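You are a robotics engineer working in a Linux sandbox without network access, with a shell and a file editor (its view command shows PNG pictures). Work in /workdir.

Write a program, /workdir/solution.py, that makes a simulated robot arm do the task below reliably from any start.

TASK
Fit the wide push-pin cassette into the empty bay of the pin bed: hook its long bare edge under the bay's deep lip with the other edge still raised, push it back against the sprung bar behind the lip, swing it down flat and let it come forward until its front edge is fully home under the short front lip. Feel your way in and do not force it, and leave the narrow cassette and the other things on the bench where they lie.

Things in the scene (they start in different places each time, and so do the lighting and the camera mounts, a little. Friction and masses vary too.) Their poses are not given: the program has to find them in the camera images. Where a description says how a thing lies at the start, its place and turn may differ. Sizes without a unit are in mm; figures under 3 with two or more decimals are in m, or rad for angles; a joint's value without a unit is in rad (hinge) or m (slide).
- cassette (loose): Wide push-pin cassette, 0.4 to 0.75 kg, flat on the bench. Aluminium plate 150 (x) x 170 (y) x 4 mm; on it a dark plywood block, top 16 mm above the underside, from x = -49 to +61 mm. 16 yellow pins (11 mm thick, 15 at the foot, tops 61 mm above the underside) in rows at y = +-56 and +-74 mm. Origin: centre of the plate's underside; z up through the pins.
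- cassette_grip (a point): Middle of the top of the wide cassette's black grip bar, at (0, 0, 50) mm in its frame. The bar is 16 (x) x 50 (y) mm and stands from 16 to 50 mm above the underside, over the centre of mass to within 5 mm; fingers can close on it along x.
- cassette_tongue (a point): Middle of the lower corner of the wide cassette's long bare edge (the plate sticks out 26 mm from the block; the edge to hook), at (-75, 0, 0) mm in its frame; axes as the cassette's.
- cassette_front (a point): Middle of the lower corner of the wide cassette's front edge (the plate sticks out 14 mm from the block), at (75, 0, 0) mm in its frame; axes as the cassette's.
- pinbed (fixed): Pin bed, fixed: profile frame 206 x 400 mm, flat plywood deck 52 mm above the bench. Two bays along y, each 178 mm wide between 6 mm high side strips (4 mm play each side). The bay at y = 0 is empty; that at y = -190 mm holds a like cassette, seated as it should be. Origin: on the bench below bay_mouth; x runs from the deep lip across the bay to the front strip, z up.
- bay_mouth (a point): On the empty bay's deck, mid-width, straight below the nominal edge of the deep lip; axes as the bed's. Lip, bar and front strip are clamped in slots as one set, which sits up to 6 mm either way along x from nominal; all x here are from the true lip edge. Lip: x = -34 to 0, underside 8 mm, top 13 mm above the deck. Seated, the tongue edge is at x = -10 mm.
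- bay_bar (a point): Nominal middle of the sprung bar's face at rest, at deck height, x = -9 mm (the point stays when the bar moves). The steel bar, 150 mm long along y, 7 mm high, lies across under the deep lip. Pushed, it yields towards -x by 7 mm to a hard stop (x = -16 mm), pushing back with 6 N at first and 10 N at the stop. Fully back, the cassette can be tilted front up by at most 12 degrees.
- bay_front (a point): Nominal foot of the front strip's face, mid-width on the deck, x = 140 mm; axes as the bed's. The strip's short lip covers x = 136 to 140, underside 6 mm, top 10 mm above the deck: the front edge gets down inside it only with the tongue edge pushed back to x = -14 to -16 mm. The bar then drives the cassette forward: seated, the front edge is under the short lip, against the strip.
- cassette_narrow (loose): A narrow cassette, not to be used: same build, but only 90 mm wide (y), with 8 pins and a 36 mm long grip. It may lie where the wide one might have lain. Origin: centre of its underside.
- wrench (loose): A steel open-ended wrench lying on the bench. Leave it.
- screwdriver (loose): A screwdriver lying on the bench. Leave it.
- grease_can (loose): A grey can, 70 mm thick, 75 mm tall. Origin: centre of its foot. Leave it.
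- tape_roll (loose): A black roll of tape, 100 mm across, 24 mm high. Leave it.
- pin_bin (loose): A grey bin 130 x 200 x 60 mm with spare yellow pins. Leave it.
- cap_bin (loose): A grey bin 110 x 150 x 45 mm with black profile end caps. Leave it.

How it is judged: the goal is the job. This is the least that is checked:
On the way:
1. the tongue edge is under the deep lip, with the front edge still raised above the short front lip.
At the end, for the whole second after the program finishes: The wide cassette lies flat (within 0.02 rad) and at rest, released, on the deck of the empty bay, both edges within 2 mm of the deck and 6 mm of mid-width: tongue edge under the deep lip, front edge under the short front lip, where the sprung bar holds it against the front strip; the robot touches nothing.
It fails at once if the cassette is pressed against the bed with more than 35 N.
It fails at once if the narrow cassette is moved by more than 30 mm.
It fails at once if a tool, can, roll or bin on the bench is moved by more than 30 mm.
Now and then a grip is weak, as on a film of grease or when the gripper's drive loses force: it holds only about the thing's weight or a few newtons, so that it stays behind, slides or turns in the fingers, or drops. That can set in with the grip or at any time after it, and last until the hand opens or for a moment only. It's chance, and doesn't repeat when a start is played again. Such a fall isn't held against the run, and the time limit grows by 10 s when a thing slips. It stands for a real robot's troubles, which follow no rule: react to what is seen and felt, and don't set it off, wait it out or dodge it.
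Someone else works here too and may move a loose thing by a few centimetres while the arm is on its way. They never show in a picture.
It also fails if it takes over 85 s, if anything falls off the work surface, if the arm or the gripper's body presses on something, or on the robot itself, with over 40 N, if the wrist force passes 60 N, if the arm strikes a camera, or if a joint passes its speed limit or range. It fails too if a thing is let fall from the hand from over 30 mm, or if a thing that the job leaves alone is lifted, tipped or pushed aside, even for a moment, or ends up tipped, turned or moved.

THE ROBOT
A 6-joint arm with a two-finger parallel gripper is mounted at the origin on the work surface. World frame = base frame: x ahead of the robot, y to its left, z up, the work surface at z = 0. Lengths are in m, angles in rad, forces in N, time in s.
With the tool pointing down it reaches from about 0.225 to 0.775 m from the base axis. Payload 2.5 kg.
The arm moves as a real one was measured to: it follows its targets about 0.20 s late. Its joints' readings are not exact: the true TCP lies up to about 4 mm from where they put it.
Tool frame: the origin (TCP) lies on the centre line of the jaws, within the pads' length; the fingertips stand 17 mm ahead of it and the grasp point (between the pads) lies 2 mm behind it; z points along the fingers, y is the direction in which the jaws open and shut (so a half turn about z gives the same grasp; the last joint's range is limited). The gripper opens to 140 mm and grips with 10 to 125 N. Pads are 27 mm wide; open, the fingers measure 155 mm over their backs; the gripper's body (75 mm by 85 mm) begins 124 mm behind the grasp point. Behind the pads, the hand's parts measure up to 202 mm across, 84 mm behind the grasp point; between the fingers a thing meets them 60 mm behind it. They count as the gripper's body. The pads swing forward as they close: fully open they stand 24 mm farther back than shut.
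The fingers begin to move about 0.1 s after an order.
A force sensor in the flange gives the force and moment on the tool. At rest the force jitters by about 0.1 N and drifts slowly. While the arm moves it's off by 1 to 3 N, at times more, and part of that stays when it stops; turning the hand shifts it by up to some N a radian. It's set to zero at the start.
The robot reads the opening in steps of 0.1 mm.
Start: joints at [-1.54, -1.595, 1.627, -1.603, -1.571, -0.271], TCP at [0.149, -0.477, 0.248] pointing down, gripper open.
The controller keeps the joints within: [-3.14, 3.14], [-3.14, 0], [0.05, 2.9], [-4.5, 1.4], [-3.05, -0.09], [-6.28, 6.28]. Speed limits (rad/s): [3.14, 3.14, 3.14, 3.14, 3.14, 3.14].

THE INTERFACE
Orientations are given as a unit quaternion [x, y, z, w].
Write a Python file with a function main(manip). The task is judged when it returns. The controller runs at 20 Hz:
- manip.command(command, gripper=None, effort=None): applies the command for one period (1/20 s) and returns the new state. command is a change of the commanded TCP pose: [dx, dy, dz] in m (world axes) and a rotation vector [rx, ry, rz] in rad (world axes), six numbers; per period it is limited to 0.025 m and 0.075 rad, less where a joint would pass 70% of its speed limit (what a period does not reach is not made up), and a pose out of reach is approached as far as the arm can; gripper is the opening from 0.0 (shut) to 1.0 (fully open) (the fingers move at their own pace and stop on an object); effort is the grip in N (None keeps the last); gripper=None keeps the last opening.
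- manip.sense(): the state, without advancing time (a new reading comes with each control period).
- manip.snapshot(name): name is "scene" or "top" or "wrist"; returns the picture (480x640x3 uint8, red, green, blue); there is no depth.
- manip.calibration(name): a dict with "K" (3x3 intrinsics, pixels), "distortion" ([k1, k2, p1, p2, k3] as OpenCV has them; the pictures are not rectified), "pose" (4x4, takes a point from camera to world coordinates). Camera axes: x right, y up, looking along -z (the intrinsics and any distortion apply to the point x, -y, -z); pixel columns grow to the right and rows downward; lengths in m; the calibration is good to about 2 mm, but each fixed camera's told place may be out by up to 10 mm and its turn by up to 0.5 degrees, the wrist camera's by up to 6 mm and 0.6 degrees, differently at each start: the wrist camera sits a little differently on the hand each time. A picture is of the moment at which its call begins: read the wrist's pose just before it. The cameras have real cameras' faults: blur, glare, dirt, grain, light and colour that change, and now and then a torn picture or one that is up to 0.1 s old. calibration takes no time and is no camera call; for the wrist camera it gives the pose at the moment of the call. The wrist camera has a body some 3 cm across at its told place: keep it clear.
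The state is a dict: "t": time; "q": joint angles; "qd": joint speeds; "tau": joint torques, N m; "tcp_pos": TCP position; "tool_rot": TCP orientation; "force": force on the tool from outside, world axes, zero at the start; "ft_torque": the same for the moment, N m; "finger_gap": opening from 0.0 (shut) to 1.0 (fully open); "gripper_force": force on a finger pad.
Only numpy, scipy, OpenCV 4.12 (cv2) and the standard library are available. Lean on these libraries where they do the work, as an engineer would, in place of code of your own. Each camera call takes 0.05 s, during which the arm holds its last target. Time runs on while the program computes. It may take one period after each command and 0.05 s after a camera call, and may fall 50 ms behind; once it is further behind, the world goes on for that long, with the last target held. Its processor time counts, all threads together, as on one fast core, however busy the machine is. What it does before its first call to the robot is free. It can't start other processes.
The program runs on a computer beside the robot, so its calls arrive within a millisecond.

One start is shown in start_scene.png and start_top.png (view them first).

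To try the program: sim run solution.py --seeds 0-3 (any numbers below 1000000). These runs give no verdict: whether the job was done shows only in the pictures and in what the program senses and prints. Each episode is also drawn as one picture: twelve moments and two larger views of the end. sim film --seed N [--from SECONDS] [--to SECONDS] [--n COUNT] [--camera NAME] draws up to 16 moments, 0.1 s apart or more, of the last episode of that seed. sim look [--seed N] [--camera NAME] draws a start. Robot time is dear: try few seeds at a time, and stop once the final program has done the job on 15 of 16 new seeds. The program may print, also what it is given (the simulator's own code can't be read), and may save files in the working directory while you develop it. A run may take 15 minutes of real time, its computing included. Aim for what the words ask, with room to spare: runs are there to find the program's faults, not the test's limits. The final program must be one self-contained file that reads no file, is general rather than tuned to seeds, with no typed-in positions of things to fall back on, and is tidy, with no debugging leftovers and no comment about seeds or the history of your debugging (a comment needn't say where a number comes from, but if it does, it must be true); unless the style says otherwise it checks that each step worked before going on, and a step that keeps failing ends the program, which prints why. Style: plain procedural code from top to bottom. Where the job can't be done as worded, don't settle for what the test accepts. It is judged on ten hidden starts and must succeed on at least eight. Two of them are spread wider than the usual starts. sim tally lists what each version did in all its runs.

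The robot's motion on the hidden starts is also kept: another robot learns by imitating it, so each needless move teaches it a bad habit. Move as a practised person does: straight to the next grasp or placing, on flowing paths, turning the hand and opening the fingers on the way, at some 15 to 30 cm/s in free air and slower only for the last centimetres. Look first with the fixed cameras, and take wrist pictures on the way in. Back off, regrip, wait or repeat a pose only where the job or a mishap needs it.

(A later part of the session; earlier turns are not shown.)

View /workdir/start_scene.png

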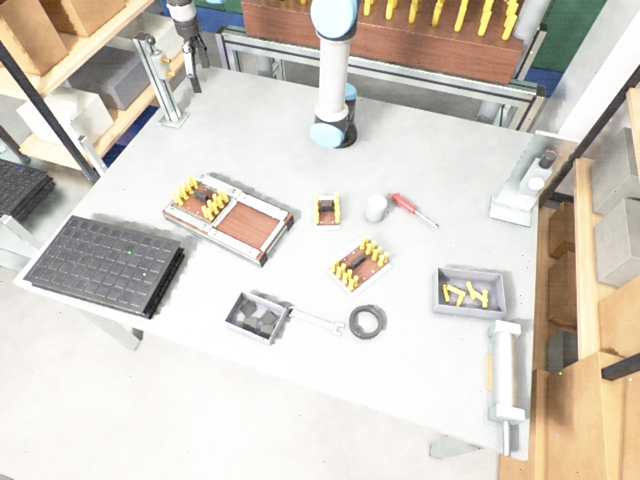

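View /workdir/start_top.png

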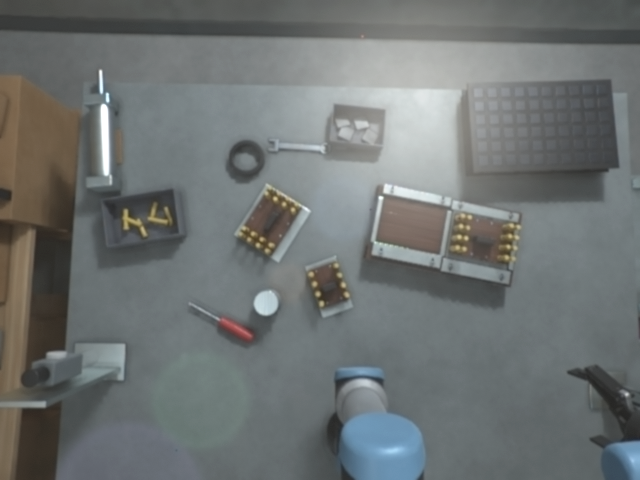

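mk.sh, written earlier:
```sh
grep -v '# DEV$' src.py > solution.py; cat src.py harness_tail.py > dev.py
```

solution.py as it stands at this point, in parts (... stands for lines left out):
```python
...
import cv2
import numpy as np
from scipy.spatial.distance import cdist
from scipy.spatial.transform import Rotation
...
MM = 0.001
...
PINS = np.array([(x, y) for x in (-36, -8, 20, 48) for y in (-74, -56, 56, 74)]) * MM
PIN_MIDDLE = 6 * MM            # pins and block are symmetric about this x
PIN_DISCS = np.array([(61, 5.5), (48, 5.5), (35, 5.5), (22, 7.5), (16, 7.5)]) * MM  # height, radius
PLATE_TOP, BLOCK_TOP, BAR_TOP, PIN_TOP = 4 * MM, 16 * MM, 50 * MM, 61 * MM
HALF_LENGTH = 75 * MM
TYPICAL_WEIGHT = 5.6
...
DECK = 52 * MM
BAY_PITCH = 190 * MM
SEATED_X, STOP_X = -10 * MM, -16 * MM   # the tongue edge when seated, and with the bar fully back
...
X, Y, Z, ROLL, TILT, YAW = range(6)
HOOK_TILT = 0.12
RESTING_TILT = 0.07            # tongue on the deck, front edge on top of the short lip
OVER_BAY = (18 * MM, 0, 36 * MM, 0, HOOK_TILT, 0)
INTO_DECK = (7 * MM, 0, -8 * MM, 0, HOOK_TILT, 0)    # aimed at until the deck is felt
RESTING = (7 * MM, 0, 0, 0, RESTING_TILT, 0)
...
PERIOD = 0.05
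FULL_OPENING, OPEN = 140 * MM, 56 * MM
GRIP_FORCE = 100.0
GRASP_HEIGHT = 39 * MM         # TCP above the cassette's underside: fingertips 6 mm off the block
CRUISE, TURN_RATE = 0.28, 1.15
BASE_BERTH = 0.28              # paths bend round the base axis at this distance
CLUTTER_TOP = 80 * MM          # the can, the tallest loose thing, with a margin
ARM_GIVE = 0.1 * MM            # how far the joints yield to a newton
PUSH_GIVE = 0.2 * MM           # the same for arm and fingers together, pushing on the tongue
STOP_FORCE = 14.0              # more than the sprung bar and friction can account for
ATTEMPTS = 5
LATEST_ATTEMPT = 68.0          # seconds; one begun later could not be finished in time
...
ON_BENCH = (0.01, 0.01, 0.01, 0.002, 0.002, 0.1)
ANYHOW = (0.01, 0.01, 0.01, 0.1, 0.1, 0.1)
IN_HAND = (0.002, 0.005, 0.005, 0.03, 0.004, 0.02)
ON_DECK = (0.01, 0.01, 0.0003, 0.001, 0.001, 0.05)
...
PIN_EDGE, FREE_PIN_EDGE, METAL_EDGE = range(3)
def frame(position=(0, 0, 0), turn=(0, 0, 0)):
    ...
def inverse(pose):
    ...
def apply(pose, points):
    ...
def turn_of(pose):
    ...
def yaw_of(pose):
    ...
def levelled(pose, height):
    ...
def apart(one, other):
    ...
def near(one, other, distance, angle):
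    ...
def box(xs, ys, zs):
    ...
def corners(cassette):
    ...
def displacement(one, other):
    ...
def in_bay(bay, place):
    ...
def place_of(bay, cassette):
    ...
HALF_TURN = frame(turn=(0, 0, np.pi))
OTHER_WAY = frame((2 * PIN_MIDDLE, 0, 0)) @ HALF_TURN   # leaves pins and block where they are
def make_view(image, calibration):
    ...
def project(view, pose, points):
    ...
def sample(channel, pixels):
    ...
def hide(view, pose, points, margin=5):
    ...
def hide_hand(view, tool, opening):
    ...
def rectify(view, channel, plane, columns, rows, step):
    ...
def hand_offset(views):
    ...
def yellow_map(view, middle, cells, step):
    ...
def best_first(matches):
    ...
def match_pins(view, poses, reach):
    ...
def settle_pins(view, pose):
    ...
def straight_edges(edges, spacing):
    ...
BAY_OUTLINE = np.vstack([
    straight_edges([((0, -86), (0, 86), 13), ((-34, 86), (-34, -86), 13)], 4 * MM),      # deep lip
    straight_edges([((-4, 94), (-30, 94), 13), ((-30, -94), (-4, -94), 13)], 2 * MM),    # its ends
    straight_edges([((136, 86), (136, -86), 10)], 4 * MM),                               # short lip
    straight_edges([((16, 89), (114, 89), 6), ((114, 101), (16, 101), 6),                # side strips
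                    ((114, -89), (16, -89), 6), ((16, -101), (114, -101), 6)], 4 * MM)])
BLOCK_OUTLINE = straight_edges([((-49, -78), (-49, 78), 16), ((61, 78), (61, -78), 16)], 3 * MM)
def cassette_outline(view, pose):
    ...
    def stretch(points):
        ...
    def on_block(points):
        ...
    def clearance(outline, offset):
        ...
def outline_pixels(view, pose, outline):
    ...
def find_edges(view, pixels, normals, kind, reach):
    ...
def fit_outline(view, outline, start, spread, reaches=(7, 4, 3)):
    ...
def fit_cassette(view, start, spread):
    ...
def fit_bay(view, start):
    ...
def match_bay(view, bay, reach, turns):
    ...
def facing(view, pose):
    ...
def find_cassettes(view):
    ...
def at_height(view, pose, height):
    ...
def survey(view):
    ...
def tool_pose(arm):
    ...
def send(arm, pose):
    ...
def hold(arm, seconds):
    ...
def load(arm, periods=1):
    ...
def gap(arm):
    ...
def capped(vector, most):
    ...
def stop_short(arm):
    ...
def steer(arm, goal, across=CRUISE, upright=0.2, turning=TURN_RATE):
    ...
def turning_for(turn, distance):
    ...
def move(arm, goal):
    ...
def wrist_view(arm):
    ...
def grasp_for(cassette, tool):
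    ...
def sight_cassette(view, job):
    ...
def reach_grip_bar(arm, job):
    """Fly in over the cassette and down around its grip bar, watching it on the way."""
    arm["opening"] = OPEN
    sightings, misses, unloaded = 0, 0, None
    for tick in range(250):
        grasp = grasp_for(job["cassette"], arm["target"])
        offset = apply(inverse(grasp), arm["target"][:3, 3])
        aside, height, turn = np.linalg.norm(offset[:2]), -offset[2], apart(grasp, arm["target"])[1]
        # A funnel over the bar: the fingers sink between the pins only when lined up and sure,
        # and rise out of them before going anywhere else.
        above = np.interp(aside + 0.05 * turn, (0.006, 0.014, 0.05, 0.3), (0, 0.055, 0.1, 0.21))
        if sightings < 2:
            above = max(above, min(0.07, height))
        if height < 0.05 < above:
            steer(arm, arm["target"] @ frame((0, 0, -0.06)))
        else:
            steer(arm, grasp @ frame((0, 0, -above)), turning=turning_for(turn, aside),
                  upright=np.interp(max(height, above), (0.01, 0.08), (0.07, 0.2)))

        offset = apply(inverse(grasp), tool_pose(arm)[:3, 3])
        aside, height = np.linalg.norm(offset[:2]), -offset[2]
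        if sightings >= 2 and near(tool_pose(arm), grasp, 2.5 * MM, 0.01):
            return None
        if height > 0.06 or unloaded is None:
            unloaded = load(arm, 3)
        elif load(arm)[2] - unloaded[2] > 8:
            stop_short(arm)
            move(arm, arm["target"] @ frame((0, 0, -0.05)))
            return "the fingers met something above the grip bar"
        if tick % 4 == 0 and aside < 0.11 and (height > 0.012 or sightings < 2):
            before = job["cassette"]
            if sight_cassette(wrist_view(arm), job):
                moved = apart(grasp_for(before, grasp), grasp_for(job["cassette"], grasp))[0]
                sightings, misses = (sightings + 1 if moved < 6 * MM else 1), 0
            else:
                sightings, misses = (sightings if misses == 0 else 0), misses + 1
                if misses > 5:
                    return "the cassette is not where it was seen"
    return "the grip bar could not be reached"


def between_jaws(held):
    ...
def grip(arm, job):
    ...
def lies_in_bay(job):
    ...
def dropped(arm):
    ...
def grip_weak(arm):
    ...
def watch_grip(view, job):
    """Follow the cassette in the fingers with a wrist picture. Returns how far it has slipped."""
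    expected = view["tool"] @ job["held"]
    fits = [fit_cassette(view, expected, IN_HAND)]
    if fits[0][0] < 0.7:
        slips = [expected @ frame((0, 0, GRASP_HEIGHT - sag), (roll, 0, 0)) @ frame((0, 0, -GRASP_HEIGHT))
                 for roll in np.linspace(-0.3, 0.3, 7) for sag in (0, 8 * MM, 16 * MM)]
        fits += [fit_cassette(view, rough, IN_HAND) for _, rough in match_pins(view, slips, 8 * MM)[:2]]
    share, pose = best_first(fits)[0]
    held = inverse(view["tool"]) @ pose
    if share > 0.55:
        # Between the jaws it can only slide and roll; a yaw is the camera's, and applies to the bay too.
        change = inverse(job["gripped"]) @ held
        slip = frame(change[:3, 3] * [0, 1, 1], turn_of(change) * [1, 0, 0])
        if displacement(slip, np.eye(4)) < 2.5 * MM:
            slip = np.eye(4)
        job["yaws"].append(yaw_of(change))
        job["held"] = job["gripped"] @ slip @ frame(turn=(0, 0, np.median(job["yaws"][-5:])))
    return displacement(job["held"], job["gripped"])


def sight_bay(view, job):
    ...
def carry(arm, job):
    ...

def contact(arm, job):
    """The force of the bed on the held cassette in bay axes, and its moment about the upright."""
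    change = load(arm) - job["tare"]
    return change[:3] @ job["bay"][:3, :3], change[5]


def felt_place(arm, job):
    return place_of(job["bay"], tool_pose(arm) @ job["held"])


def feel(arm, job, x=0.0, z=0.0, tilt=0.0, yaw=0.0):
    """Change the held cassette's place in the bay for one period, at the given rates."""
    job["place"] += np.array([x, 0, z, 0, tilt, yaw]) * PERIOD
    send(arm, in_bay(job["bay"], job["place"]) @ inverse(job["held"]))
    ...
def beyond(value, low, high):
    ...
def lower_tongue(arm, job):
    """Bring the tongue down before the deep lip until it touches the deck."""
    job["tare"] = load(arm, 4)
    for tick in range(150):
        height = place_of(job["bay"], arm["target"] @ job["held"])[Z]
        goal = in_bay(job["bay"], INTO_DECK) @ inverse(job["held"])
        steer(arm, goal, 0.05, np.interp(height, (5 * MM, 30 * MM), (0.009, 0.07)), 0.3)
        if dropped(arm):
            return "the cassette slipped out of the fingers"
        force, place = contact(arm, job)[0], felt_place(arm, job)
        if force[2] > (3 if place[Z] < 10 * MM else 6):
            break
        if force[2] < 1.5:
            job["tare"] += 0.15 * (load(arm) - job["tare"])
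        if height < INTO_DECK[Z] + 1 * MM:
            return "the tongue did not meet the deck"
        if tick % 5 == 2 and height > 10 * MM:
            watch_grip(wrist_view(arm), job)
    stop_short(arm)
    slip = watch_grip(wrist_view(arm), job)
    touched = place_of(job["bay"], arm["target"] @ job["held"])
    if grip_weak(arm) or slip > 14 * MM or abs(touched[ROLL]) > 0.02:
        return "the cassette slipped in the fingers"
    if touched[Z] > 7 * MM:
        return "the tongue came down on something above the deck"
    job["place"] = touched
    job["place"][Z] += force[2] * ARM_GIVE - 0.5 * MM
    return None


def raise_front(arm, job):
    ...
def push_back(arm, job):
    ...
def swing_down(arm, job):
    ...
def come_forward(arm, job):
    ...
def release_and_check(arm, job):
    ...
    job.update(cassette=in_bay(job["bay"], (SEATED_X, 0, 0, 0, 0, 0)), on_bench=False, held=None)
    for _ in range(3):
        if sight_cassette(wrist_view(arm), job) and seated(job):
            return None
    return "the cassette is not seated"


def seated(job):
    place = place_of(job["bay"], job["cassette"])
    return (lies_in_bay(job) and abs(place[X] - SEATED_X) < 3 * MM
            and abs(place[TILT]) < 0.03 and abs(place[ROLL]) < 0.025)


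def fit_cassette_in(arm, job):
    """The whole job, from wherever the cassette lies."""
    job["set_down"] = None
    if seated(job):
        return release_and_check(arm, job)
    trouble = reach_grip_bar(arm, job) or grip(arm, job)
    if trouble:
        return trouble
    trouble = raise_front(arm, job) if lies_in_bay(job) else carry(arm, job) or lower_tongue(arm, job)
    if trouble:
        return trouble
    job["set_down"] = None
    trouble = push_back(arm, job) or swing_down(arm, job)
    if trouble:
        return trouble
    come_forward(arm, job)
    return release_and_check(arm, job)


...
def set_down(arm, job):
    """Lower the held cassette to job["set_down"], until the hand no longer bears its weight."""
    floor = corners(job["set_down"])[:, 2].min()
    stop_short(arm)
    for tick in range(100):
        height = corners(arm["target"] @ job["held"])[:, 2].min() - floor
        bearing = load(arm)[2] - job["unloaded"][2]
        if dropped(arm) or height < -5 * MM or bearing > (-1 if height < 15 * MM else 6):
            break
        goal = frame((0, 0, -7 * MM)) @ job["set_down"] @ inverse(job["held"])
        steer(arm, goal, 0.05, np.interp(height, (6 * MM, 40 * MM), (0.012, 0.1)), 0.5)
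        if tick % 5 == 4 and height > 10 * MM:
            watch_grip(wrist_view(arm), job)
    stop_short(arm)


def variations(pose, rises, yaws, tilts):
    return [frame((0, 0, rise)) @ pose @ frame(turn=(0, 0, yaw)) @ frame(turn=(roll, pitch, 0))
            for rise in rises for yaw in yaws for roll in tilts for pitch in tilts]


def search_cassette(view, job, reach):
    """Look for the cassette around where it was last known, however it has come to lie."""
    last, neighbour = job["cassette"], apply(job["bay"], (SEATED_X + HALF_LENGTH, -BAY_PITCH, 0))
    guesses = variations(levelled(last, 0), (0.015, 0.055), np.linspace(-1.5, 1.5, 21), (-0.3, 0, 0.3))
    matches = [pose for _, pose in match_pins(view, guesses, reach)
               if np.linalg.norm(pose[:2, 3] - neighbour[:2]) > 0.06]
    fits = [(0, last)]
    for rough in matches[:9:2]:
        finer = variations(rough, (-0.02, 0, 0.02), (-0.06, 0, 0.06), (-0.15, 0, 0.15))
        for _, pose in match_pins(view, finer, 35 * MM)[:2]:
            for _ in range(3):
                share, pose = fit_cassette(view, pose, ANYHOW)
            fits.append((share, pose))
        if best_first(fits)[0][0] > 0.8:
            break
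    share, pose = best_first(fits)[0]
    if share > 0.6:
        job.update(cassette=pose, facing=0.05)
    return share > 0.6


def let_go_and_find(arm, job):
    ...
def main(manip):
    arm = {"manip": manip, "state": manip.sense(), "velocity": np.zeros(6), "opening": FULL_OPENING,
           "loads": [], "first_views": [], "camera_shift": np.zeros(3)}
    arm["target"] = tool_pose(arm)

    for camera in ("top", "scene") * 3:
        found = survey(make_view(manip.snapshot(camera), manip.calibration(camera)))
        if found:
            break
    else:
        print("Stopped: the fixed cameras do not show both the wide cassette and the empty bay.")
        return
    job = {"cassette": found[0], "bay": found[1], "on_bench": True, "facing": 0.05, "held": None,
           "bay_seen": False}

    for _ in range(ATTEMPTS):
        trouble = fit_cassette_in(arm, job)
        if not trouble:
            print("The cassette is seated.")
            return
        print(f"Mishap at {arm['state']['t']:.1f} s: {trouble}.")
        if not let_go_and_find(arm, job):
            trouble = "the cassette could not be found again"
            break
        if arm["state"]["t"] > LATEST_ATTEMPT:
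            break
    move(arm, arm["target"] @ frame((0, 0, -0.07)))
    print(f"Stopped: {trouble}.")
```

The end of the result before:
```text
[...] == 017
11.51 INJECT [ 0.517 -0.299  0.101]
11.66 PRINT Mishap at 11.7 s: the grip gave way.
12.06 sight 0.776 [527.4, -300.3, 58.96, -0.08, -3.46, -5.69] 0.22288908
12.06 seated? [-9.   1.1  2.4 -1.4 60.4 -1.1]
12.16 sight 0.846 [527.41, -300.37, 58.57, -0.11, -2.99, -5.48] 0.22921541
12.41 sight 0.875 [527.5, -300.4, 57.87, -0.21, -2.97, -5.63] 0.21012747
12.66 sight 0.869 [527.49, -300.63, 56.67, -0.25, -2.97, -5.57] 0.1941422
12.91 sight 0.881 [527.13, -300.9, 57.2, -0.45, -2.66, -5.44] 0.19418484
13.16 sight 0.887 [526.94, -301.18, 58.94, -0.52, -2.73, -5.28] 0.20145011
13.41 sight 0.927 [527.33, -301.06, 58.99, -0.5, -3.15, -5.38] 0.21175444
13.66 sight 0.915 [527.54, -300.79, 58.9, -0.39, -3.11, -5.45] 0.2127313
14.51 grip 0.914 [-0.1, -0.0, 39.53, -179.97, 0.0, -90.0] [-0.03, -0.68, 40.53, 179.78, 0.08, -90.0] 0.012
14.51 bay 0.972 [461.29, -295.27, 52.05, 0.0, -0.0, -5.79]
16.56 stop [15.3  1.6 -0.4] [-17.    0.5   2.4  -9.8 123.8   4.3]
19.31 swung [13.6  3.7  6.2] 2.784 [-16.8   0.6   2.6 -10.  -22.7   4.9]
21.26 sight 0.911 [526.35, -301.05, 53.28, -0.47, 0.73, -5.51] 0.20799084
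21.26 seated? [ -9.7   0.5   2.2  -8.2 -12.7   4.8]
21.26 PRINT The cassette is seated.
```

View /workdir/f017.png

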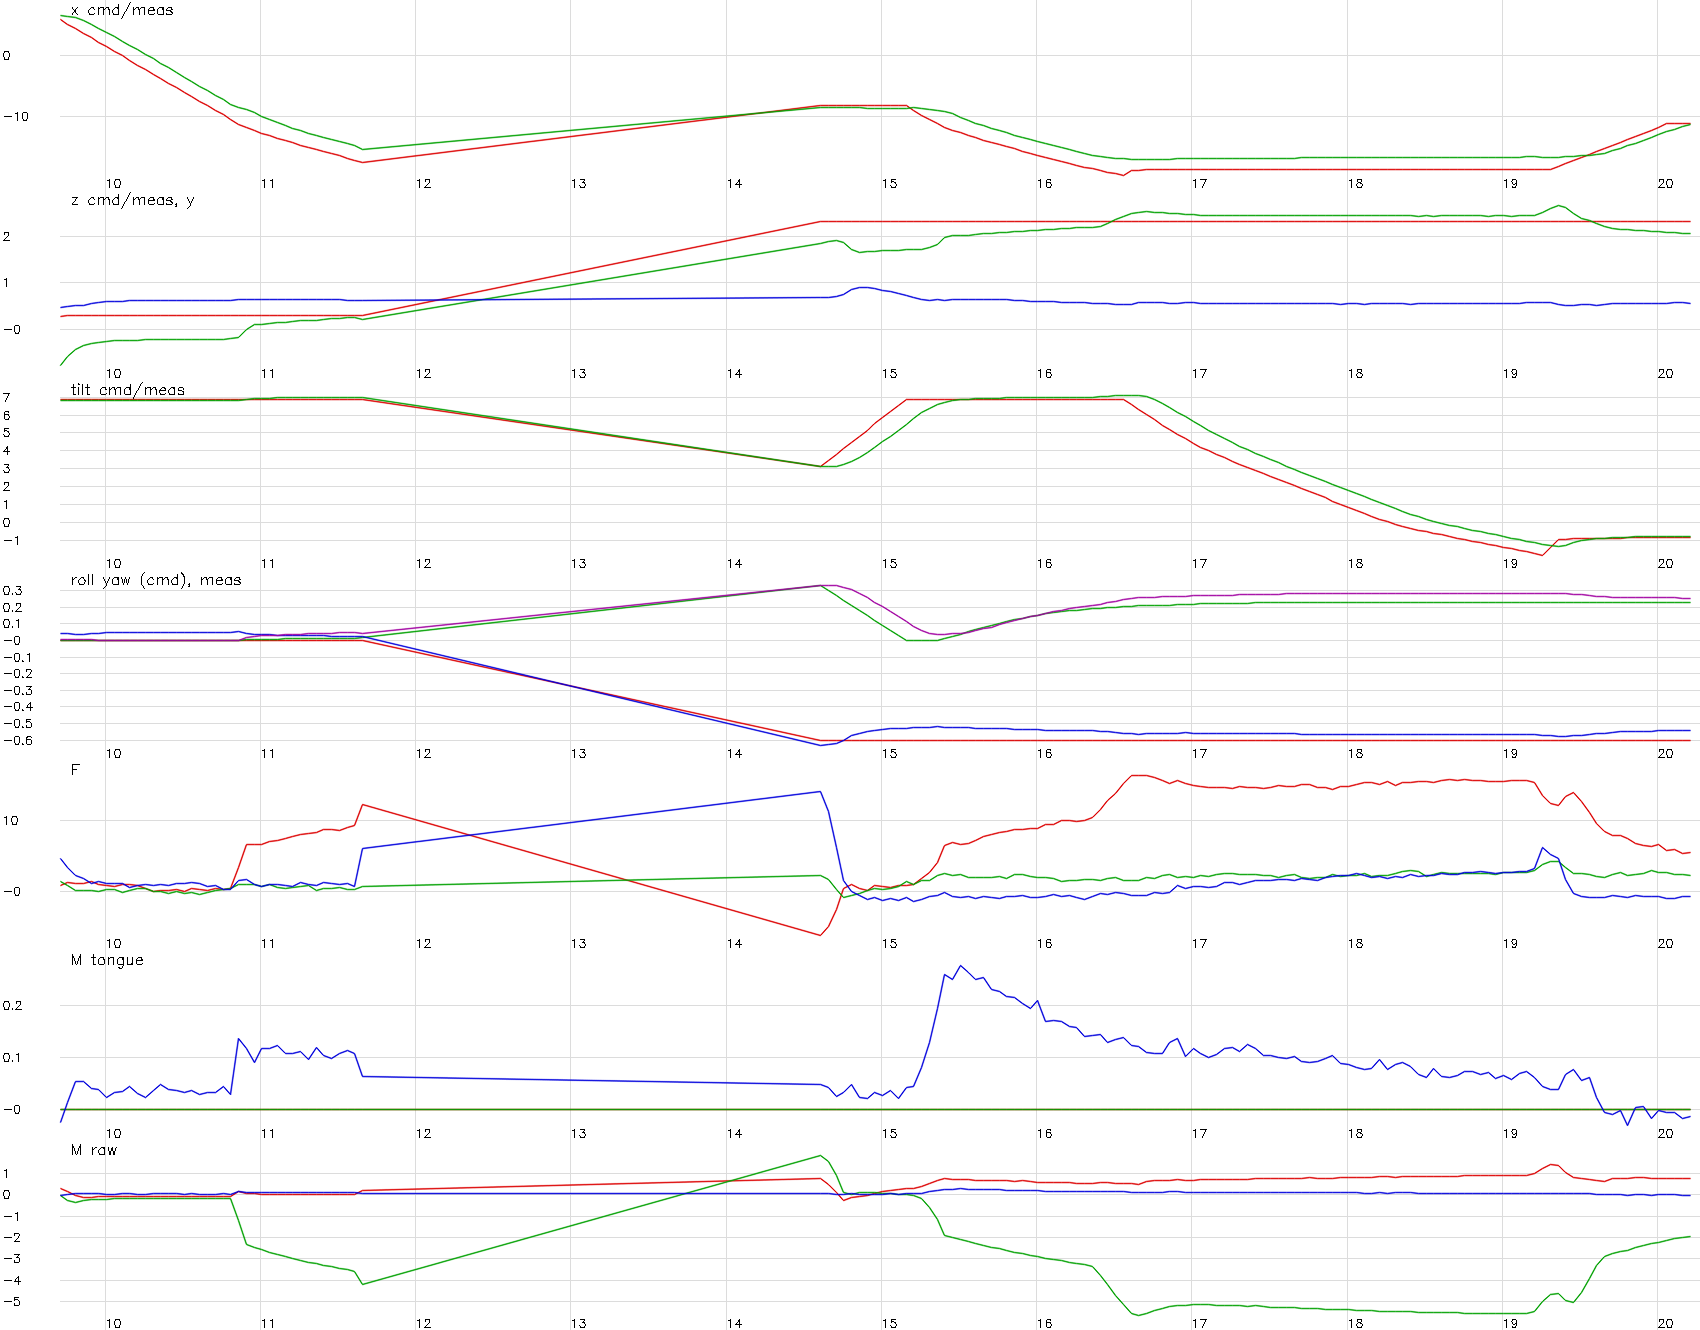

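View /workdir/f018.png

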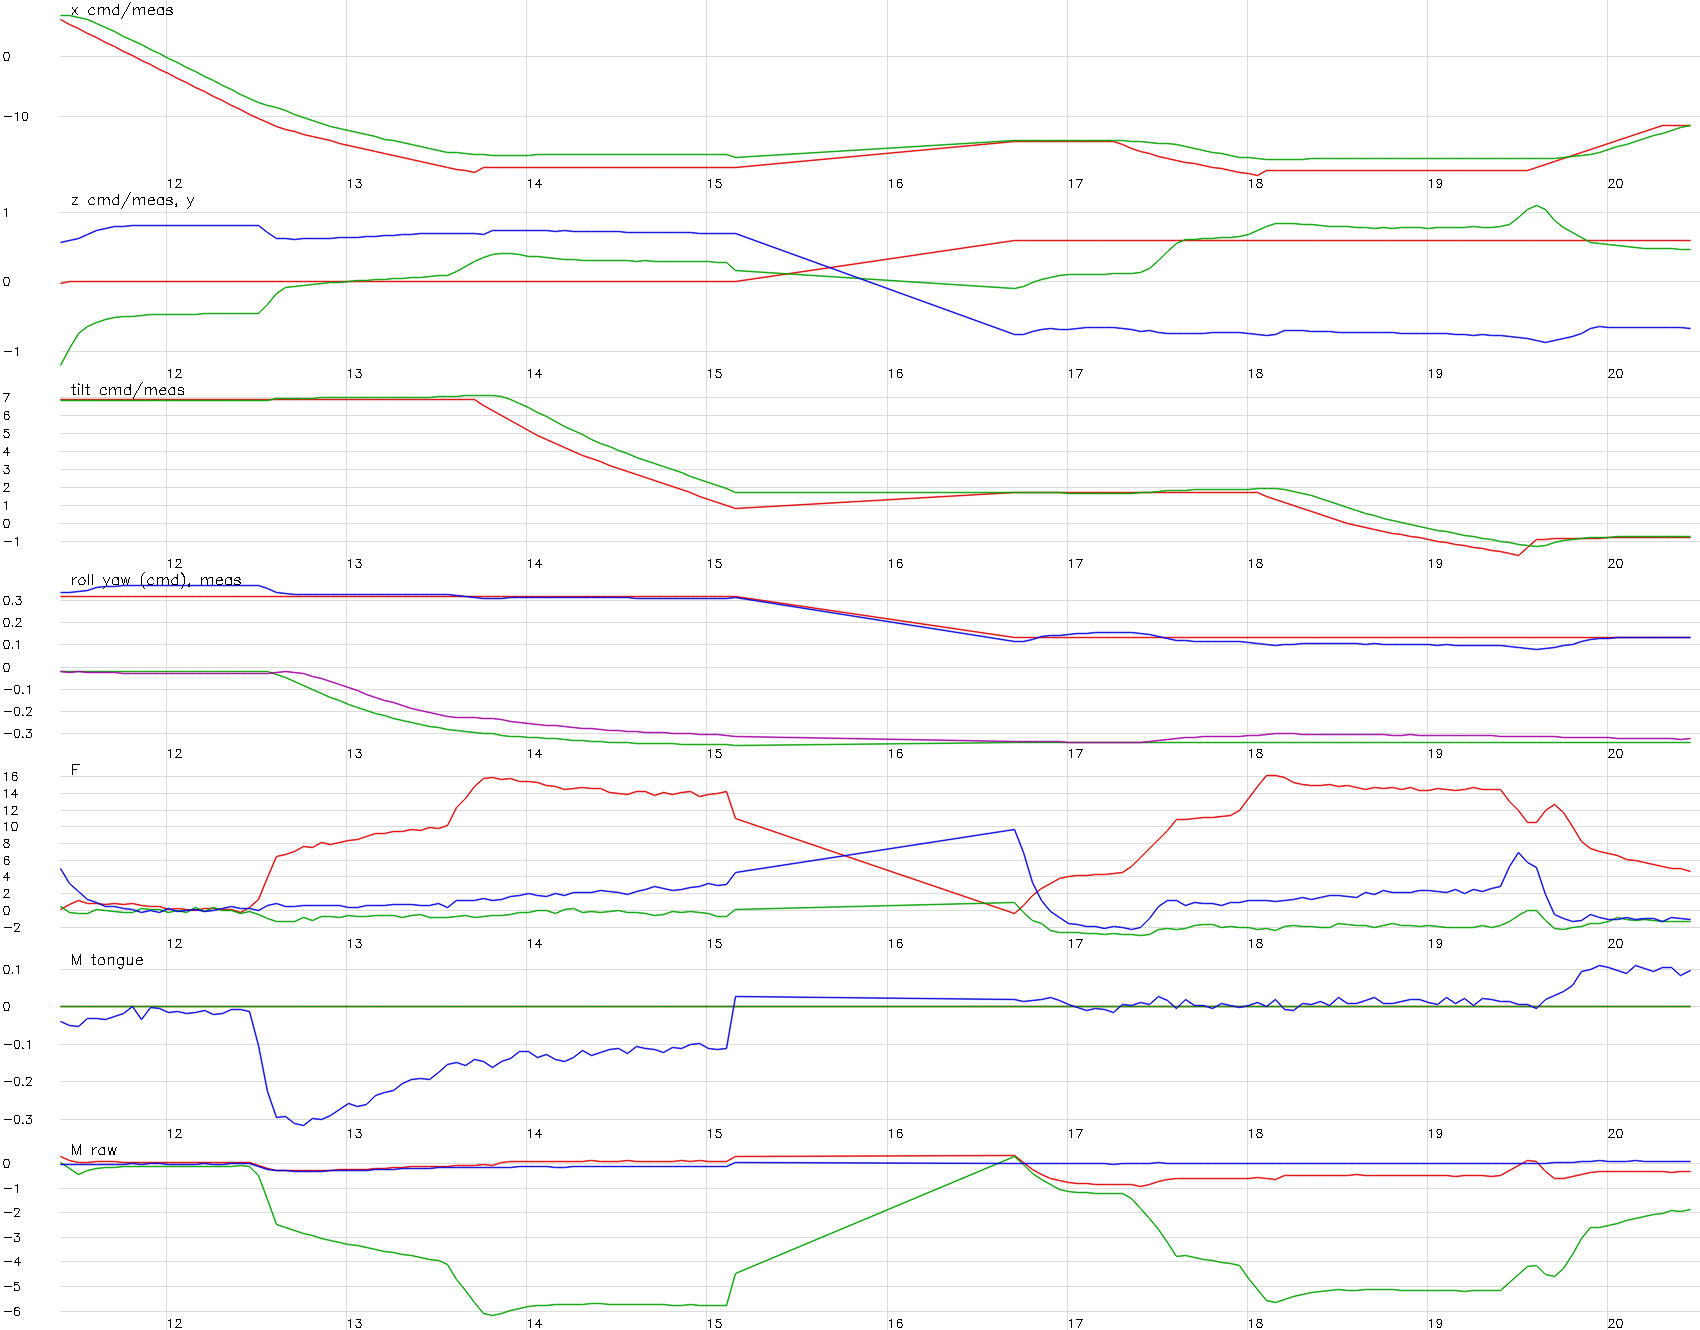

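```bash
cd /workdir; python3 - <<'E'
s=open('src.py').read()
def rep(a,b):
    global s
    assert s.count(a)==1,(s.count(a),a); s=s.replace(a,b)
rep('abs(place[X] - SEATED_X) < 3 * MM','-2.2 * MM < place[X] - SEATED_X < 3 * MM')
rep('''        if sightings < 2:
            above''','''        if height < 0.04 and aside < 0.014 and turn < 0.15:
            above = 0
        if sightings < 2:
            above''')
rep('[0][0] > 0.8:','[0][0] > 0.75:')
rep('''        if tick % 5 == 4 and height > 10 * MM:''','''        if tick % 5 == 2 and height > 10 * MM:''')
rep('''    held = inverse(view["tool"]) @ pose
    LOG('watch', share, show(inverse(job['gripped']) @ held))  # DEV
''','''    LOG('watch', share, show(inverse(view["tool"] @ job['gripped']) @ pose))  # DEV
''')
rep('change = inverse(job["gripped"]) @ held','change = inverse(view["tool"] @ job["gripped"]) @ pose')
rep('''    arm = {"manip": manip, "state": manip.sense(), "velocity": np.zeros(6), "opening": FULL_OPENING,
           "loads": [], "first_views": [], "camera_shift": np.zeros(3)}
    arm["target"] = tool_pose(arm)
''','''    arm = {"manip": manip, "state": manip.sense(),
           "opening": FULL_OPENING,         # ordered opening of the fingers
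           "velocity": np.zeros(6),         # of the commanded tool pose, arm["target"]
           "loads": [],                     # force and moment readings so far
           "first_views": [],
           "camera_shift": np.zeros(3)}     # correction of the wrist camera's place, in tool axes
    arm["target"] = tool_pose(arm)
''')
rep('''    job = {"cassette": found[0], "bay": found[1], "on_bench": True, "facing": 0.05, "held": None,
           "bay_seen": False}
''','''    job = {"cassette": found[0], "bay": found[1],
           "on_bench": True,                # the cassette is known to lie flat on the bench
           "facing": 0.05,                  # weight of evidence for which edge is the tongue
           "held": None,                    # the cassette's pose in the tool frame, while gripped
           "set_down": None,                # where to put it down should the grip fail
           "bay_seen": False}               # the wrist camera has measured the bay
''')
rep('def fit_cassette_in(arm, job):','def attempt(arm, job):');rep('trouble = fit_cassette_in(arm, job)','trouble = attempt(arm, job)')
rep('''def variations(pose, rises, yaws, tilts):
''','''def variations(pose, rises, yaws, tilts):
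    """A pose raised, turned and tilted either way, in every combination."""
''')
rep('''def seated(job):
''','''def seated(job):
    """Whether the cassette was last seen flat in the bay and forward against the front strip."""
''')
rep('''def felt_place(arm, job):
''','''def felt_place(arm, job):
    """The held cassette's place in the bay, by the joints' readings."""
''')
open('src.py','w').write(s)
E
sh mk.sh; sed -n '/- the arm/,$p' solution.py; grep -n -i -e dev -e 'LOG' -e dbg solution.py; awk 'length>120' solution.py
```

```text
# ---------------------------------------------------------------- the arm

def tool_pose(arm):
    state = arm["state"]
    return frame(state["tcp_pos"], Rotation.from_quat(state["tool_rot"]).as_rotvec())


def send(arm, pose):
    """Command a tool pose for one period."""
    change = np.r_[pose[:3, 3] - arm["target"][:3, 3], turn_of(pose @ inverse(arm["target"]))]
    arm["state"] = arm["manip"].command(change, arm["opening"] / FULL_OPENING, GRIP_FORCE)
    arm["target"], arm["velocity"] = pose, change / PERIOD
    arm["loads"].append(np.r_[arm["state"]["force"], arm["state"]["ft_torque"]])


def hold(arm, seconds):
    for _ in range(round(seconds / PERIOD)):
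        send(arm, arm["target"])


def load(arm, periods=1):
    """Force and moment on the tool, averaged over the last periods."""
    return np.mean(arm["loads"][-periods:], axis=0)


def gap(arm):
    return arm["state"]["finger_gap"] * FULL_OPENING


def capped(vector, most):
    return vector * min(1.0, most / (np.linalg.norm(vector) + 1e-12))


def stop_short(arm):
    """Stop at once, by taking back the lead that the command has over the arm."""
    lead = tool_pose(arm)[:3, 3] - arm["target"][:3, 3]
    send(arm, frame(capped(lead + [0, 0, 1 * MM], 20 * MM)) @ arm["target"])
    arm["velocity"] = np.zeros(6)


def steer(arm, goal, across=CRUISE, upright=0.2, turning=TURN_RATE):
    """One period of smooth motion towards a tool pose, within the given speeds."""
    target = arm["target"]
    offset = np.r_[goal[:3, 3] - target[:3, 3], turn_of(goal @ inverse(target))]
    velocity = arm["velocity"].copy()
    for axes, top, braking in ((slice(0, 2), across, 0.4), (slice(2, 3), upright, 0.45), (slice(3, 6), turning, 2.0)):
        top = min(top, np.sqrt(2 * braking * np.linalg.norm(offset[axes])))
        velocity[axes] += capped(capped(offset[axes] / 0.1, top) - velocity[axes], 1.6 * braking * PERIOD)
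    radius = np.linalg.norm(target[:2, 3])
    outward, berth = target[:2, 3] / radius, min(BASE_BERTH, np.linalg.norm(goal[:2, 3]))
    velocity[:2] += outward * max(0, 4 * min(0, berth - radius) - velocity[:2] @ outward)
    pose = frame(turn=velocity[3:] * PERIOD) @ target
    pose[:3, 3] = target[:3, 3] + velocity[:3] * PERIOD
    send(arm, pose)


def turning_for(turn, distance):
    """A turning speed that has the hand round a little before it arrives."""
    return min(TURN_RATE, 0.2 + 1.3 * turn * CRUISE / max(distance, 0.05))


def move(arm, goal):
    """Move in free air until the command has all but reached a tool pose."""
    while not near(arm["target"], goal, 1 * MM, 0.005):
        steer(arm, goal)


def wrist_view(arm):
    """A wrist picture, its camera's place corrected. The first few also serve to find that
    correction along the jaws, so that closing them does not shove the cassette."""
    manip = arm["manip"]
    arm["state"] = manip.sense()
    calibration, tool = manip.calibration("wrist"), tool_pose(arm)
    view = make_view(manip.snapshot("wrist"), calibration)
    view["tool"] = tool
    if len(arm["first_views"]) < 3:
        arm["first_views"].append(dict(view))
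        arm["camera_shift"][1] = -hand_offset(arm["first_views"])
    view["pose"] = frame(tool[:3, :3] @ arm["camera_shift"]) @ view["pose"]
    hide_hand(view, tool, gap(arm))
    return view


# ---------------------------------------------------------------- picking up

def grasp_for(cassette, tool):
    """The tool pose that holds the grip bar: of the two there are, the one less turned from `tool`."""
    grasp = cassette @ frame((0, 0, GRASP_HEIGHT), (np.pi / np.sqrt(2), np.pi / np.sqrt(2), 0))
    return min((grasp, grasp @ HALF_TURN), key=lambda pose: apart(pose, tool)[1])


def sight_cassette(view, job):
    """Update the pose of the lying cassette from a wrist picture. True if it was seen."""
    spread = ON_BENCH if job["on_bench"] else ANYHOW
    share, pose = fit_cassette(view, job["cassette"], spread)
    if share < 0.75:
        turns = [job["cassette"] @ frame(turn=(0, 0, yaw)) for yaw in np.linspace(-0.4, 0.4, 9)]
        rough = settle_pins(view, match_pins(view, turns, 70 * MM)[0][1])[1]
        share, pose = best_first([(share, pose), fit_cassette(view, rough, spread)])[0]
    if share < 0.55:
        return False
    job["facing"] += facing(view, pose)
    if job["facing"] < 0:
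        pose, job["facing"] = pose @ OTHER_WAY, -job["facing"]
    job["cassette"] = levelled(pose, 0) if job["on_bench"] else pose
    return True


def reach_grip_bar(arm, job):
    """Fly in over the cassette and down around its grip bar, watching it on the way."""
    arm["opening"] = OPEN
    sightings, misses, unloaded = 0, 0, None
    for tick in range(250):
        grasp = grasp_for(job["cassette"], arm["target"])
        offset = apply(inverse(grasp), arm["target"][:3, 3])
        aside, height, turn = np.linalg.norm(offset[:2]), -offset[2], apart(grasp, arm["target"])[1]
        # A funnel over the bar: the fingers sink between the pins only when lined up and sure,
        # and rise out of them before going anywhere else.
        above = np.interp(aside + 0.05 * turn, (0.006, 0.014, 0.05, 0.3), (0, 0.055, 0.1, 0.21))
        if height < 0.04 and aside < 0.014 and turn < 0.15:
            above = 0
        if sightings < 2:
            above = max(above, min(0.07, height))
        if height < 0.05 < above:
            steer(arm, arm["target"] @ frame((0, 0, -0.06)))
        else:
            steer(arm, grasp @ frame((0, 0, -above)), turning=turning_for(turn, aside),
                  upright=np.interp(max(height, above), (0.01, 0.08), (0.07, 0.2)))

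        offset = apply(inverse(grasp), tool_pose(arm)[:3, 3])
        aside, height = np.linalg.norm(offset[:2]), -offset[2]
        if sightings >= 2 and near(tool_pose(arm), grasp, 2.5 * MM, 0.01):
            return None
        if height > 0.06 or unloaded is None:
            unloaded = load(arm, 3)
        elif load(arm)[2] - unloaded[2] > 8:
            stop_short(arm)
            move(arm, arm["target"] @ frame((0, 0, -0.05)))
            return "the fingers met something above the grip bar"
        if tick % 4 == 0 and aside < 0.11 and (height > 0.012 or sightings < 2):
            before = job["cassette"]
            if sight_cassette(wrist_view(arm), job):
                moved = apart(grasp_for(before, grasp), grasp_for(job["cassette"], grasp))[0]
                sightings, misses = (sightings + 1 if moved < 6 * MM else 1), 0
            else:
                sightings, misses = (sightings if misses == 0 else 0), misses + 1
                if misses > 5:
                    return "the cassette is not where it was seen"
    return "the grip bar could not be reached"


def between_jaws(held):
    """A pose in the tool frame, squared up and centred as the jaws do to the grip bar."""
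    jaws = np.array([0, np.sign(held[1, 0]), 0])
    squaring = frame(turn=np.cross(held[:3, 0], jaws))
    return frame(held[:3, 3] * [1, 0, 1], turn_of(squaring @ held))


def grip(arm, job):
    """Close on the grip bar and work out how the cassette sits in the hand."""
    job["unloaded"] = load(arm, 3)
    arm["opening"] = 0
    grasp = grasp_for(job["cassette"], arm["target"])
    for _ in range(12):
        steer(arm, grasp)
        if arm["state"]["gripper_force"] > GRIP_FORCE / 2:
            break
    hold(arm, PERIOD)
    if not 6 * MM < gap(arm) < 22 * MM:
        return "the fingers did not close on the grip bar"
    for _ in range(3):
        view = wrist_view(arm)
        held = between_jaws(inverse(view["tool"]) @ job["cassette"])
        share, pose = fit_cassette(view, view["tool"] @ held, ON_BENCH if job["on_bench"] else IN_HAND)
        if share > 0.55:
            break
    seen = inverse(view["tool"]) @ pose
    if share > 0.55 and job["on_bench"]:
        # The cassette's place between the jaws and its height are known here, so where the
        # picture differs, it is the camera that is displaced.
        error = seen[:3, 3] - held[:3, 3]
        arm["camera_shift"][1:] -= error[1:]
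        held[0, 3] += error[0]
    elif share > 0.55:
        held = between_jaws(seen)
    job.update(held=held, gripped=held, yaws=[], cassette=view["tool"] @ held)
    if np.linalg.norm(place_of(job["bay"], job["cassette"])[:2]) < 45 * MM:
        sight_bay(view, job)
    return None


# ---------------------------------------------------------------- carrying

def lies_in_bay(job):
    """Whether the cassette lies between the bay's side strips, with its tongue on the deck."""
    place = place_of(job["bay"], job["cassette"])
    return (job["bay_seen"] and STOP_X - 4 * MM < place[X] < 20 * MM and abs(place[Y]) < 6 * MM
            and place[Z] < 5.5 * MM and abs(place[YAW]) < 0.07 and place[TILT] < 0.14
            and (place[X] < 1 * MM or abs(place[ROLL]) < 0.02))


def dropped(arm):
    return gap(arm) < 4 * MM


def grip_weak(arm):
    return arm["state"]["gripper_force"] < GRIP_FORCE / 2


def watch_grip(view, job):
    """Follow the cassette in the fingers with a wrist picture. Returns how far it has slipped."""
    expected = view["tool"] @ job["held"]
    fits = [fit_cassette(view, expected, IN_HAND)]
    if fits[0][0] < 0.7:
        slips = [expected @ frame((0, 0, GRASP_HEIGHT - sag), (roll, 0, 0)) @ frame((0, 0, -GRASP_HEIGHT))
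                 for roll in np.linspace(-0.3, 0.3, 7) for sag in (0, 8 * MM, 16 * MM)]
        fits += [fit_cassette(view, rough, IN_HAND) for _, rough in match_pins(view, slips, 8 * MM)[:2]]
    share, pose = best_first(fits)[0]
    if share > 0.55:
        # Between the jaws it can only slide and roll; a yaw is the camera's, and applies to the bay too.
        change = inverse(view["tool"] @ job["gripped"]) @ pose
        slip = frame(change[:3, 3] * [0, 1, 1], turn_of(change) * [1, 0, 0])
        if displacement(slip, np.eye(4)) < 2.5 * MM:
            slip = np.eye(4)
        job["yaws"].append(yaw_of(change))
        job["held"] = job["gripped"] @ slip @ frame(turn=(0, 0, np.median(job["yaws"][-5:])))
    return displacement(job["held"], job["gripped"])


def sight_bay(view, job):
    """Update the bay's pose from a wrist picture taken with the cassette in hand.
    Returns how far it changed, or infinity if it was not seen."""
    cassette = view["tool"] @ job["held"]
    hide(view, cassette, box((-75, 75), (-85, 85), (0, 4)), 2)
    hide(view, cassette, box((-49, 61), (-82, 82), (4, 61)), 2)
    share, bay = fit_bay(view, job["bay"])
    if share < 0.85:
        rough = match_bay(view, job["bay"], 30 * MM, (0,))[1]
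        share, bay = best_first([(share, bay), fit_bay(view, rough)])[0]
    if share < 0.55:
        return np.inf
    before = job["bay"]
    job.update(bay=levelled(bay, DECK), bay_seen=True)
    return displacement(before, job["bay"])


def carry(arm, job):
    """Lift the cassette clear of its surroundings and take it over the bay."""
    clear = max(CLUTTER_TOP, corners(job["cassette"])[:, 2].max())
    lifted, next_picture = False, 5
    for tick in range(200):
        cassette = arm["target"] @ job["held"]
        free = 1.0 if lifted else np.clip((corners(cassette)[:, 2].min() - clear) / (12 * MM), 0, 1)
        lifted = free == 1.0
        goal = in_bay(job["bay"], OVER_BAY)
        aside, turn = np.linalg.norm((goal - cassette)[:2, 3]), apart(goal, cassette)[1]
        if not lifted:
            goal[2, 3] = cassette[2, 3] + clear + 0.035 - corners(cassette)[:, 2].min()
        else:
            goal[2, 3] = np.interp(aside + 0.1 * turn, (0.02, 0.15), (goal[2, 3], clear + 0.035))
        # The turning is to be done before the corners come near the other cassette's pins.
        across = min(CRUISE, TURN_RATE * max(aside - 0.04, 0.04) / max(turn, 0.01))
        goal = goal @ inverse(job["held"])
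        steer(arm, goal, free * across, turning=free * turning_for(turn, aside))
        job["set_down"] = in_bay(job["bay"], RESTING) if free > 0 else job["cassette"]
        if free > 0 and arm["state"]["gripper_force"] > 5:
            job["cassette"] = tool_pose(arm) @ job["held"]
        if dropped(arm):
            return "the cassette slipped out of the fingers"
        if free == 0 and grip_weak(arm):
            return "the grip is too weak to lift with"
        if tick >= next_picture:
            view = wrist_view(arm)
            to_go = np.linalg.norm((goal - view["tool"])[:2, 3])
            next_picture = tick + (4 if to_go < 0.13 or not lifted else 8)
            if watch_grip(view, job) > 6 * MM and free == 0:
                return "the cassette slipped as it was lifted"
            if lifted and to_go < 0.06 and sight_bay(view, job) < 1.5 * MM and to_go < 0.012:
                return None
    return "the bay could not be made out"


# ---------------------------------------------------------------- fitting in

def contact(arm, job):
    """The force of the bed on the held cassette in bay axes, and its moment about the upright."""
    change = load(arm) - job["tare"]
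    return change[:3] @ job["bay"][:3, :3], change[5]


def felt_place(arm, job):
    """The held cassette's place in the bay, by the joints' readings."""
    return place_of(job["bay"], tool_pose(arm) @ job["held"])


def feel(arm, job, x=0.0, z=0.0, tilt=0.0, yaw=0.0):
    """Change the held cassette's place in the bay for one period, at the given rates."""
    job["place"] += np.array([x, 0, z, 0, tilt, yaw]) * PERIOD
    send(arm, in_bay(job["bay"], job["place"]) @ inverse(job["held"]))
    return contact(arm, job)


def beyond(value, low, high):
    """By how much a value lies outside a band."""
    return value - np.clip(value, low, high)


def lower_tongue(arm, job):
    """Bring the tongue down before the deep lip until it touches the deck."""
    job["tare"] = load(arm, 4)
    for tick in range(150):
        height = place_of(job["bay"], arm["target"] @ job["held"])[Z]
        goal = in_bay(job["bay"], INTO_DECK) @ inverse(job["held"])
        steer(arm, goal, 0.05, np.interp(height, (5 * MM, 30 * MM), (0.009, 0.07)), 0.3)
        if dropped(arm):
            return "the cassette slipped out of the fingers"
        force, place = contact(arm, job)[0], felt_place(arm, job)
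        if force[2] > (3 if place[Z] < 10 * MM else 6):
            break
        if force[2] < 1.5:
            job["tare"] += 0.15 * (load(arm) - job["tare"])
        if height < INTO_DECK[Z] + 1 * MM:
            return "the tongue did not meet the deck"
        if tick % 5 == 2 and height > 10 * MM:
            watch_grip(wrist_view(arm), job)
    stop_short(arm)
    slip = watch_grip(wrist_view(arm), job)
    touched = place_of(job["bay"], arm["target"] @ job["held"])
    if grip_weak(arm) or slip > 14 * MM or abs(touched[ROLL]) > 0.02:
        return "the cassette slipped in the fingers"
    if touched[Z] > 7 * MM:
        return "the tongue came down on something above the deck"
    job["place"] = touched
    job["place"][Z] += force[2] * ARM_GIVE - 0.5 * MM
    return None


def raise_front(arm, job):
    """With the cassette gripped where it lies in the bay, ease it off the deck and, if its front
    edge rests on the short lip, raise that and square the cassette up."""
    job["tare"] = job["unloaded"] - [0, 0, TYPICAL_WEIGHT, 0, 0, 0]
    job["place"] = place = place_of(job["bay"], arm["target"] @ job["held"])
    place[Z] += 1 * MM
    goal = place.copy()
    if place[TILT] > RESTING_TILT / 2:
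        goal[[Y, TILT, YAW]] = 0, HOOK_TILT, 0
    for on_the_way in np.linspace(place.copy(), goal, 12):
        place[:] = on_the_way
        force = feel(arm, job)[0]
        if force[2] < -10 or abs(force[1]) > 12:
            return "the cassette is caught in the bay"
    return None


def push_back(arm, job):
    """Slide the tongue under the deep lip and push the sprung bar to its hard stop."""
    place = job["place"]
    force, moment = contact(arm, job)
    while force[0] < STOP_FORCE:
        if dropped(arm) or grip_weak(arm):
            return "the grip gave way"
        if place[X] < STOP_X - 9 * MM:
            return "the bar's hard stop was not felt"
        if -5 * MM < felt_place(arm, job)[X] < 3 * MM and force[0] < 3:
            job["tare"][:2] += 0.2 * (load(arm) - job["tare"])[:2]
        # Slow down as the force grows; give way to the deck, the lip and a bar met askew.
        force, moment = feel(arm, job, x=-np.interp(force[0], (2, 7, STOP_FORCE), (15 * MM, 8 * MM, 4 * MM)),
                             z=0.3 * MM * beyond(force[2], -2.5, 3.5), yaw=0.03 * beyond(moment, -0.1, 0.1))
    if felt_place(arm, job)[X] > STOP_X + 3 * MM:
        return "the tongue was stopped short of the bar's hard stop"
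    place[X] += 0.8 * MM
    return None


def swing_down(arm, job):
    """Pivot about the tongue, keeping the bar at its stop, until the front edge meets the deck."""
    place = job["place"]
    force, moment = contact(arm, job)
    level = force[2]
    while force[2] < level + 3 and place[TILT] > -0.045:
        if dropped(arm) or grip_weak(arm):
            return "the grip gave way"
        level += 0.2 * (force[2] - level)
        force, moment = feel(arm, job, x=0.4 * MM * beyond(force[0], STOP_FORCE - 1.5, STOP_FORCE + 1.5),
                             tilt=-np.interp(place[TILT], (-0.01, 0.01, 0.06, 0.1), (0.03, 0.06, 0.06, 0.1)),
                             yaw=0.03 * beyond(moment, -0.1, 0.1))
    place[TILT] += 0.007
    job["tare"][2] += level
    feel(arm, job)
    if felt_place(arm, job)[TILT] > 0.02:
        return "the front edge came down on the short lip"
    return None


def come_forward(arm, job):
    """Go with the bar as it drives the front edge home under the short lip."""
    place = job["place"]
    home = place[X] + SEATED_X - STOP_X + (STOP_FORCE - 7) * PUSH_GIVE
    force = contact(arm, job)[0]
    # The push has bent the fingers; as they spring back, the front edge would press on the deck.
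    place[TILT] += 0.007
    while place[X] < home and force[0] > -3:
        force = feel(arm, job, x=10 * MM, tilt=0.006 + 0.002 * (force[2] - 1))[0]
    for _ in range(3):
        feel(arm, job)


def release_and_check(arm, job):
    """Open the fingers, rise clear of the pins and see that the cassette is seated."""
    arm["opening"] = OPEN
    hold(arm, 0.2)
    move(arm, frame((0, 0, 0.07)) @ arm["target"])
    hold(arm, 0.2)
    job.update(cassette=in_bay(job["bay"], (SEATED_X, 0, 0, 0, 0, 0)), on_bench=False, held=None)
    for _ in range(3):
        if sight_cassette(wrist_view(arm), job) and seated(job):
            return None
    return "the cassette is not seated"


def seated(job):
    """Whether the cassette was last seen flat in the bay and forward against the front strip."""
    place = place_of(job["bay"], job["cassette"])
    return (lies_in_bay(job) and -2.2 * MM < place[X] - SEATED_X < 3 * MM
            and abs(place[TILT]) < 0.03 and abs(place[ROLL]) < 0.025)


def attempt(arm, job):
    """The whole job, from wherever the cassette lies."""
    job["set_down"] = None
    if seated(job):
        return release_and_check(arm, job)
    trouble = reach_grip_bar(arm, job) or grip(arm, job)
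    if trouble:
        return trouble
    trouble = raise_front(arm, job) if lies_in_bay(job) else carry(arm, job) or lower_tongue(arm, job)
    if trouble:
        return trouble
    job["set_down"] = None
    trouble = push_back(arm, job) or swing_down(arm, job)
    if trouble:
        return trouble
    come_forward(arm, job)
    return release_and_check(arm, job)


# ---------------------------------------------------------------- after a mishap

def set_down(arm, job):
    """Lower the held cassette to job["set_down"], until the hand no longer bears its weight."""
    floor = corners(job["set_down"])[:, 2].min()
    stop_short(arm)
    for tick in range(100):
        height = corners(arm["target"] @ job["held"])[:, 2].min() - floor
        bearing = load(arm)[2] - job["unloaded"][2]
        if dropped(arm) or height < -5 * MM or bearing > (-1 if height < 15 * MM else 6):
            break
        goal = frame((0, 0, -7 * MM)) @ job["set_down"] @ inverse(job["held"])
        steer(arm, goal, 0.05, np.interp(height, (6 * MM, 40 * MM), (0.012, 0.1)), 0.5)
        if tick % 5 == 2 and height > 10 * MM:
            watch_grip(wrist_view(arm), job)
    stop_short(arm)


def variations(pose, rises, yaws, tilts):
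    """A pose raised, turned and tilted either way, in every combination."""
    return [frame((0, 0, rise)) @ pose @ frame(turn=(0, 0, yaw)) @ frame(turn=(roll, pitch, 0))
            for rise in rises for yaw in yaws for roll in tilts for pitch in tilts]


def search_cassette(view, job, reach):
    """Look for the cassette around where it was last known, however it has come to lie."""
    last, neighbour = job["cassette"], apply(job["bay"], (SEATED_X + HALF_LENGTH, -BAY_PITCH, 0))
    guesses = variations(levelled(last, 0), (0.015, 0.055), np.linspace(-1.5, 1.5, 21), (-0.3, 0, 0.3))
    matches = [pose for _, pose in match_pins(view, guesses, reach)
               if np.linalg.norm(pose[:2, 3] - neighbour[:2]) > 0.06]
    fits = [(0, last)]
    for rough in matches[:9:2]:
        finer = variations(rough, (-0.02, 0, 0.02), (-0.06, 0, 0.06), (-0.15, 0, 0.15))
        for _, pose in match_pins(view, finer, 35 * MM)[:2]:
            for _ in range(3):
                share, pose = fit_cassette(view, pose, ANYHOW)
            fits.append((share, pose))
        if best_first(fits)[0][0] > 0.75:
            break
    share, pose = best_first(fits)[0]
    if share > 0.6:
        job.update(cassette=pose, facing=0.05)
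    return share > 0.6


def let_go_and_find(arm, job):
    """Let go of the cassette without dropping it, and find how it lies. True if it was found."""
    if arm["opening"] == 0 and job["held"] is not None and not dropped(arm):
        if job["set_down"] is not None:
            set_down(arm, job)
        job["cassette"] = tool_pose(arm) @ job["held"]
    arm["opening"] = OPEN
    job.update(on_bench=job["on_bench"] and job["held"] is None, held=None)
    for _ in range(8):
        steer(arm, arm["target"], 0, 0, 0)
    found = sight_cassette(wrist_view(arm), job)
    for height, reach in ((0.22, 0.1), (0.32, 0.16)):
        if not found:
            goal = grasp_for(levelled(job["cassette"], height - GRASP_HEIGHT), arm["target"])
            while arm["target"][2, 3] < 0.17:
                steer(arm, goal, across=0, turning=0)
            move(arm, goal)
            hold(arm, 0.25)
            found = search_cassette(wrist_view(arm), job, reach)
    if job["on_bench"] or abs(corners(job["cassette"])[:, 2]).max() < 5 * MM:
        job.update(on_bench=True, cassette=levelled(job["cassette"], 0))
    return found


# ---------------------------------------------------------------- the job

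def main(manip):
    arm = {"manip": manip, "state": manip.sense(),
           "opening": FULL_OPENING,         # ordered opening of the fingers
           "velocity": np.zeros(6),         # of the commanded tool pose, arm["target"]
           "loads": [],                     # force and moment readings so far
           "first_views": [],
           "camera_shift": np.zeros(3)}     # correction of the wrist camera's place, in tool axes
    arm["target"] = tool_pose(arm)

    for camera in ("top", "scene") * 3:
        found = survey(make_view(manip.snapshot(camera), manip.calibration(camera)))
        if found:
            break
    else:
        print("Stopped: the fixed cameras do not show both the wide cassette and the empty bay.")
        return
    job = {"cassette": found[0], "bay": found[1],
           "on_bench": True,                # the cassette is known to lie flat on the bench
           "facing": 0.05,                  # weight of evidence for which edge is the tongue
           "held": None,                    # the cassette's pose in the tool frame, while gripped
           "set_down": None,                # where to put it down should the grip fail
           "bay_seen": False}               # the wrist camera has measured the bay

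    for _ in range(ATTEMPTS):
        trouble = attempt(arm, job)
        if not trouble:
            print("The cassette is seated.")
            return
        print(f"Mishap at {arm['state']['t']:.1f} s: {trouble}.")
        if not let_go_and_find(arm, job):
            trouble = "the cassette could not be found again"
            break
        if arm["state"]["t"] > LATEST_ATTEMPT:
            break
    move(arm, arm["target"] @ frame((0, 0, -0.07)))
    print(f"Stopped: {trouble}.")
144:            "light": 60 * np.log(blue + 20),
```

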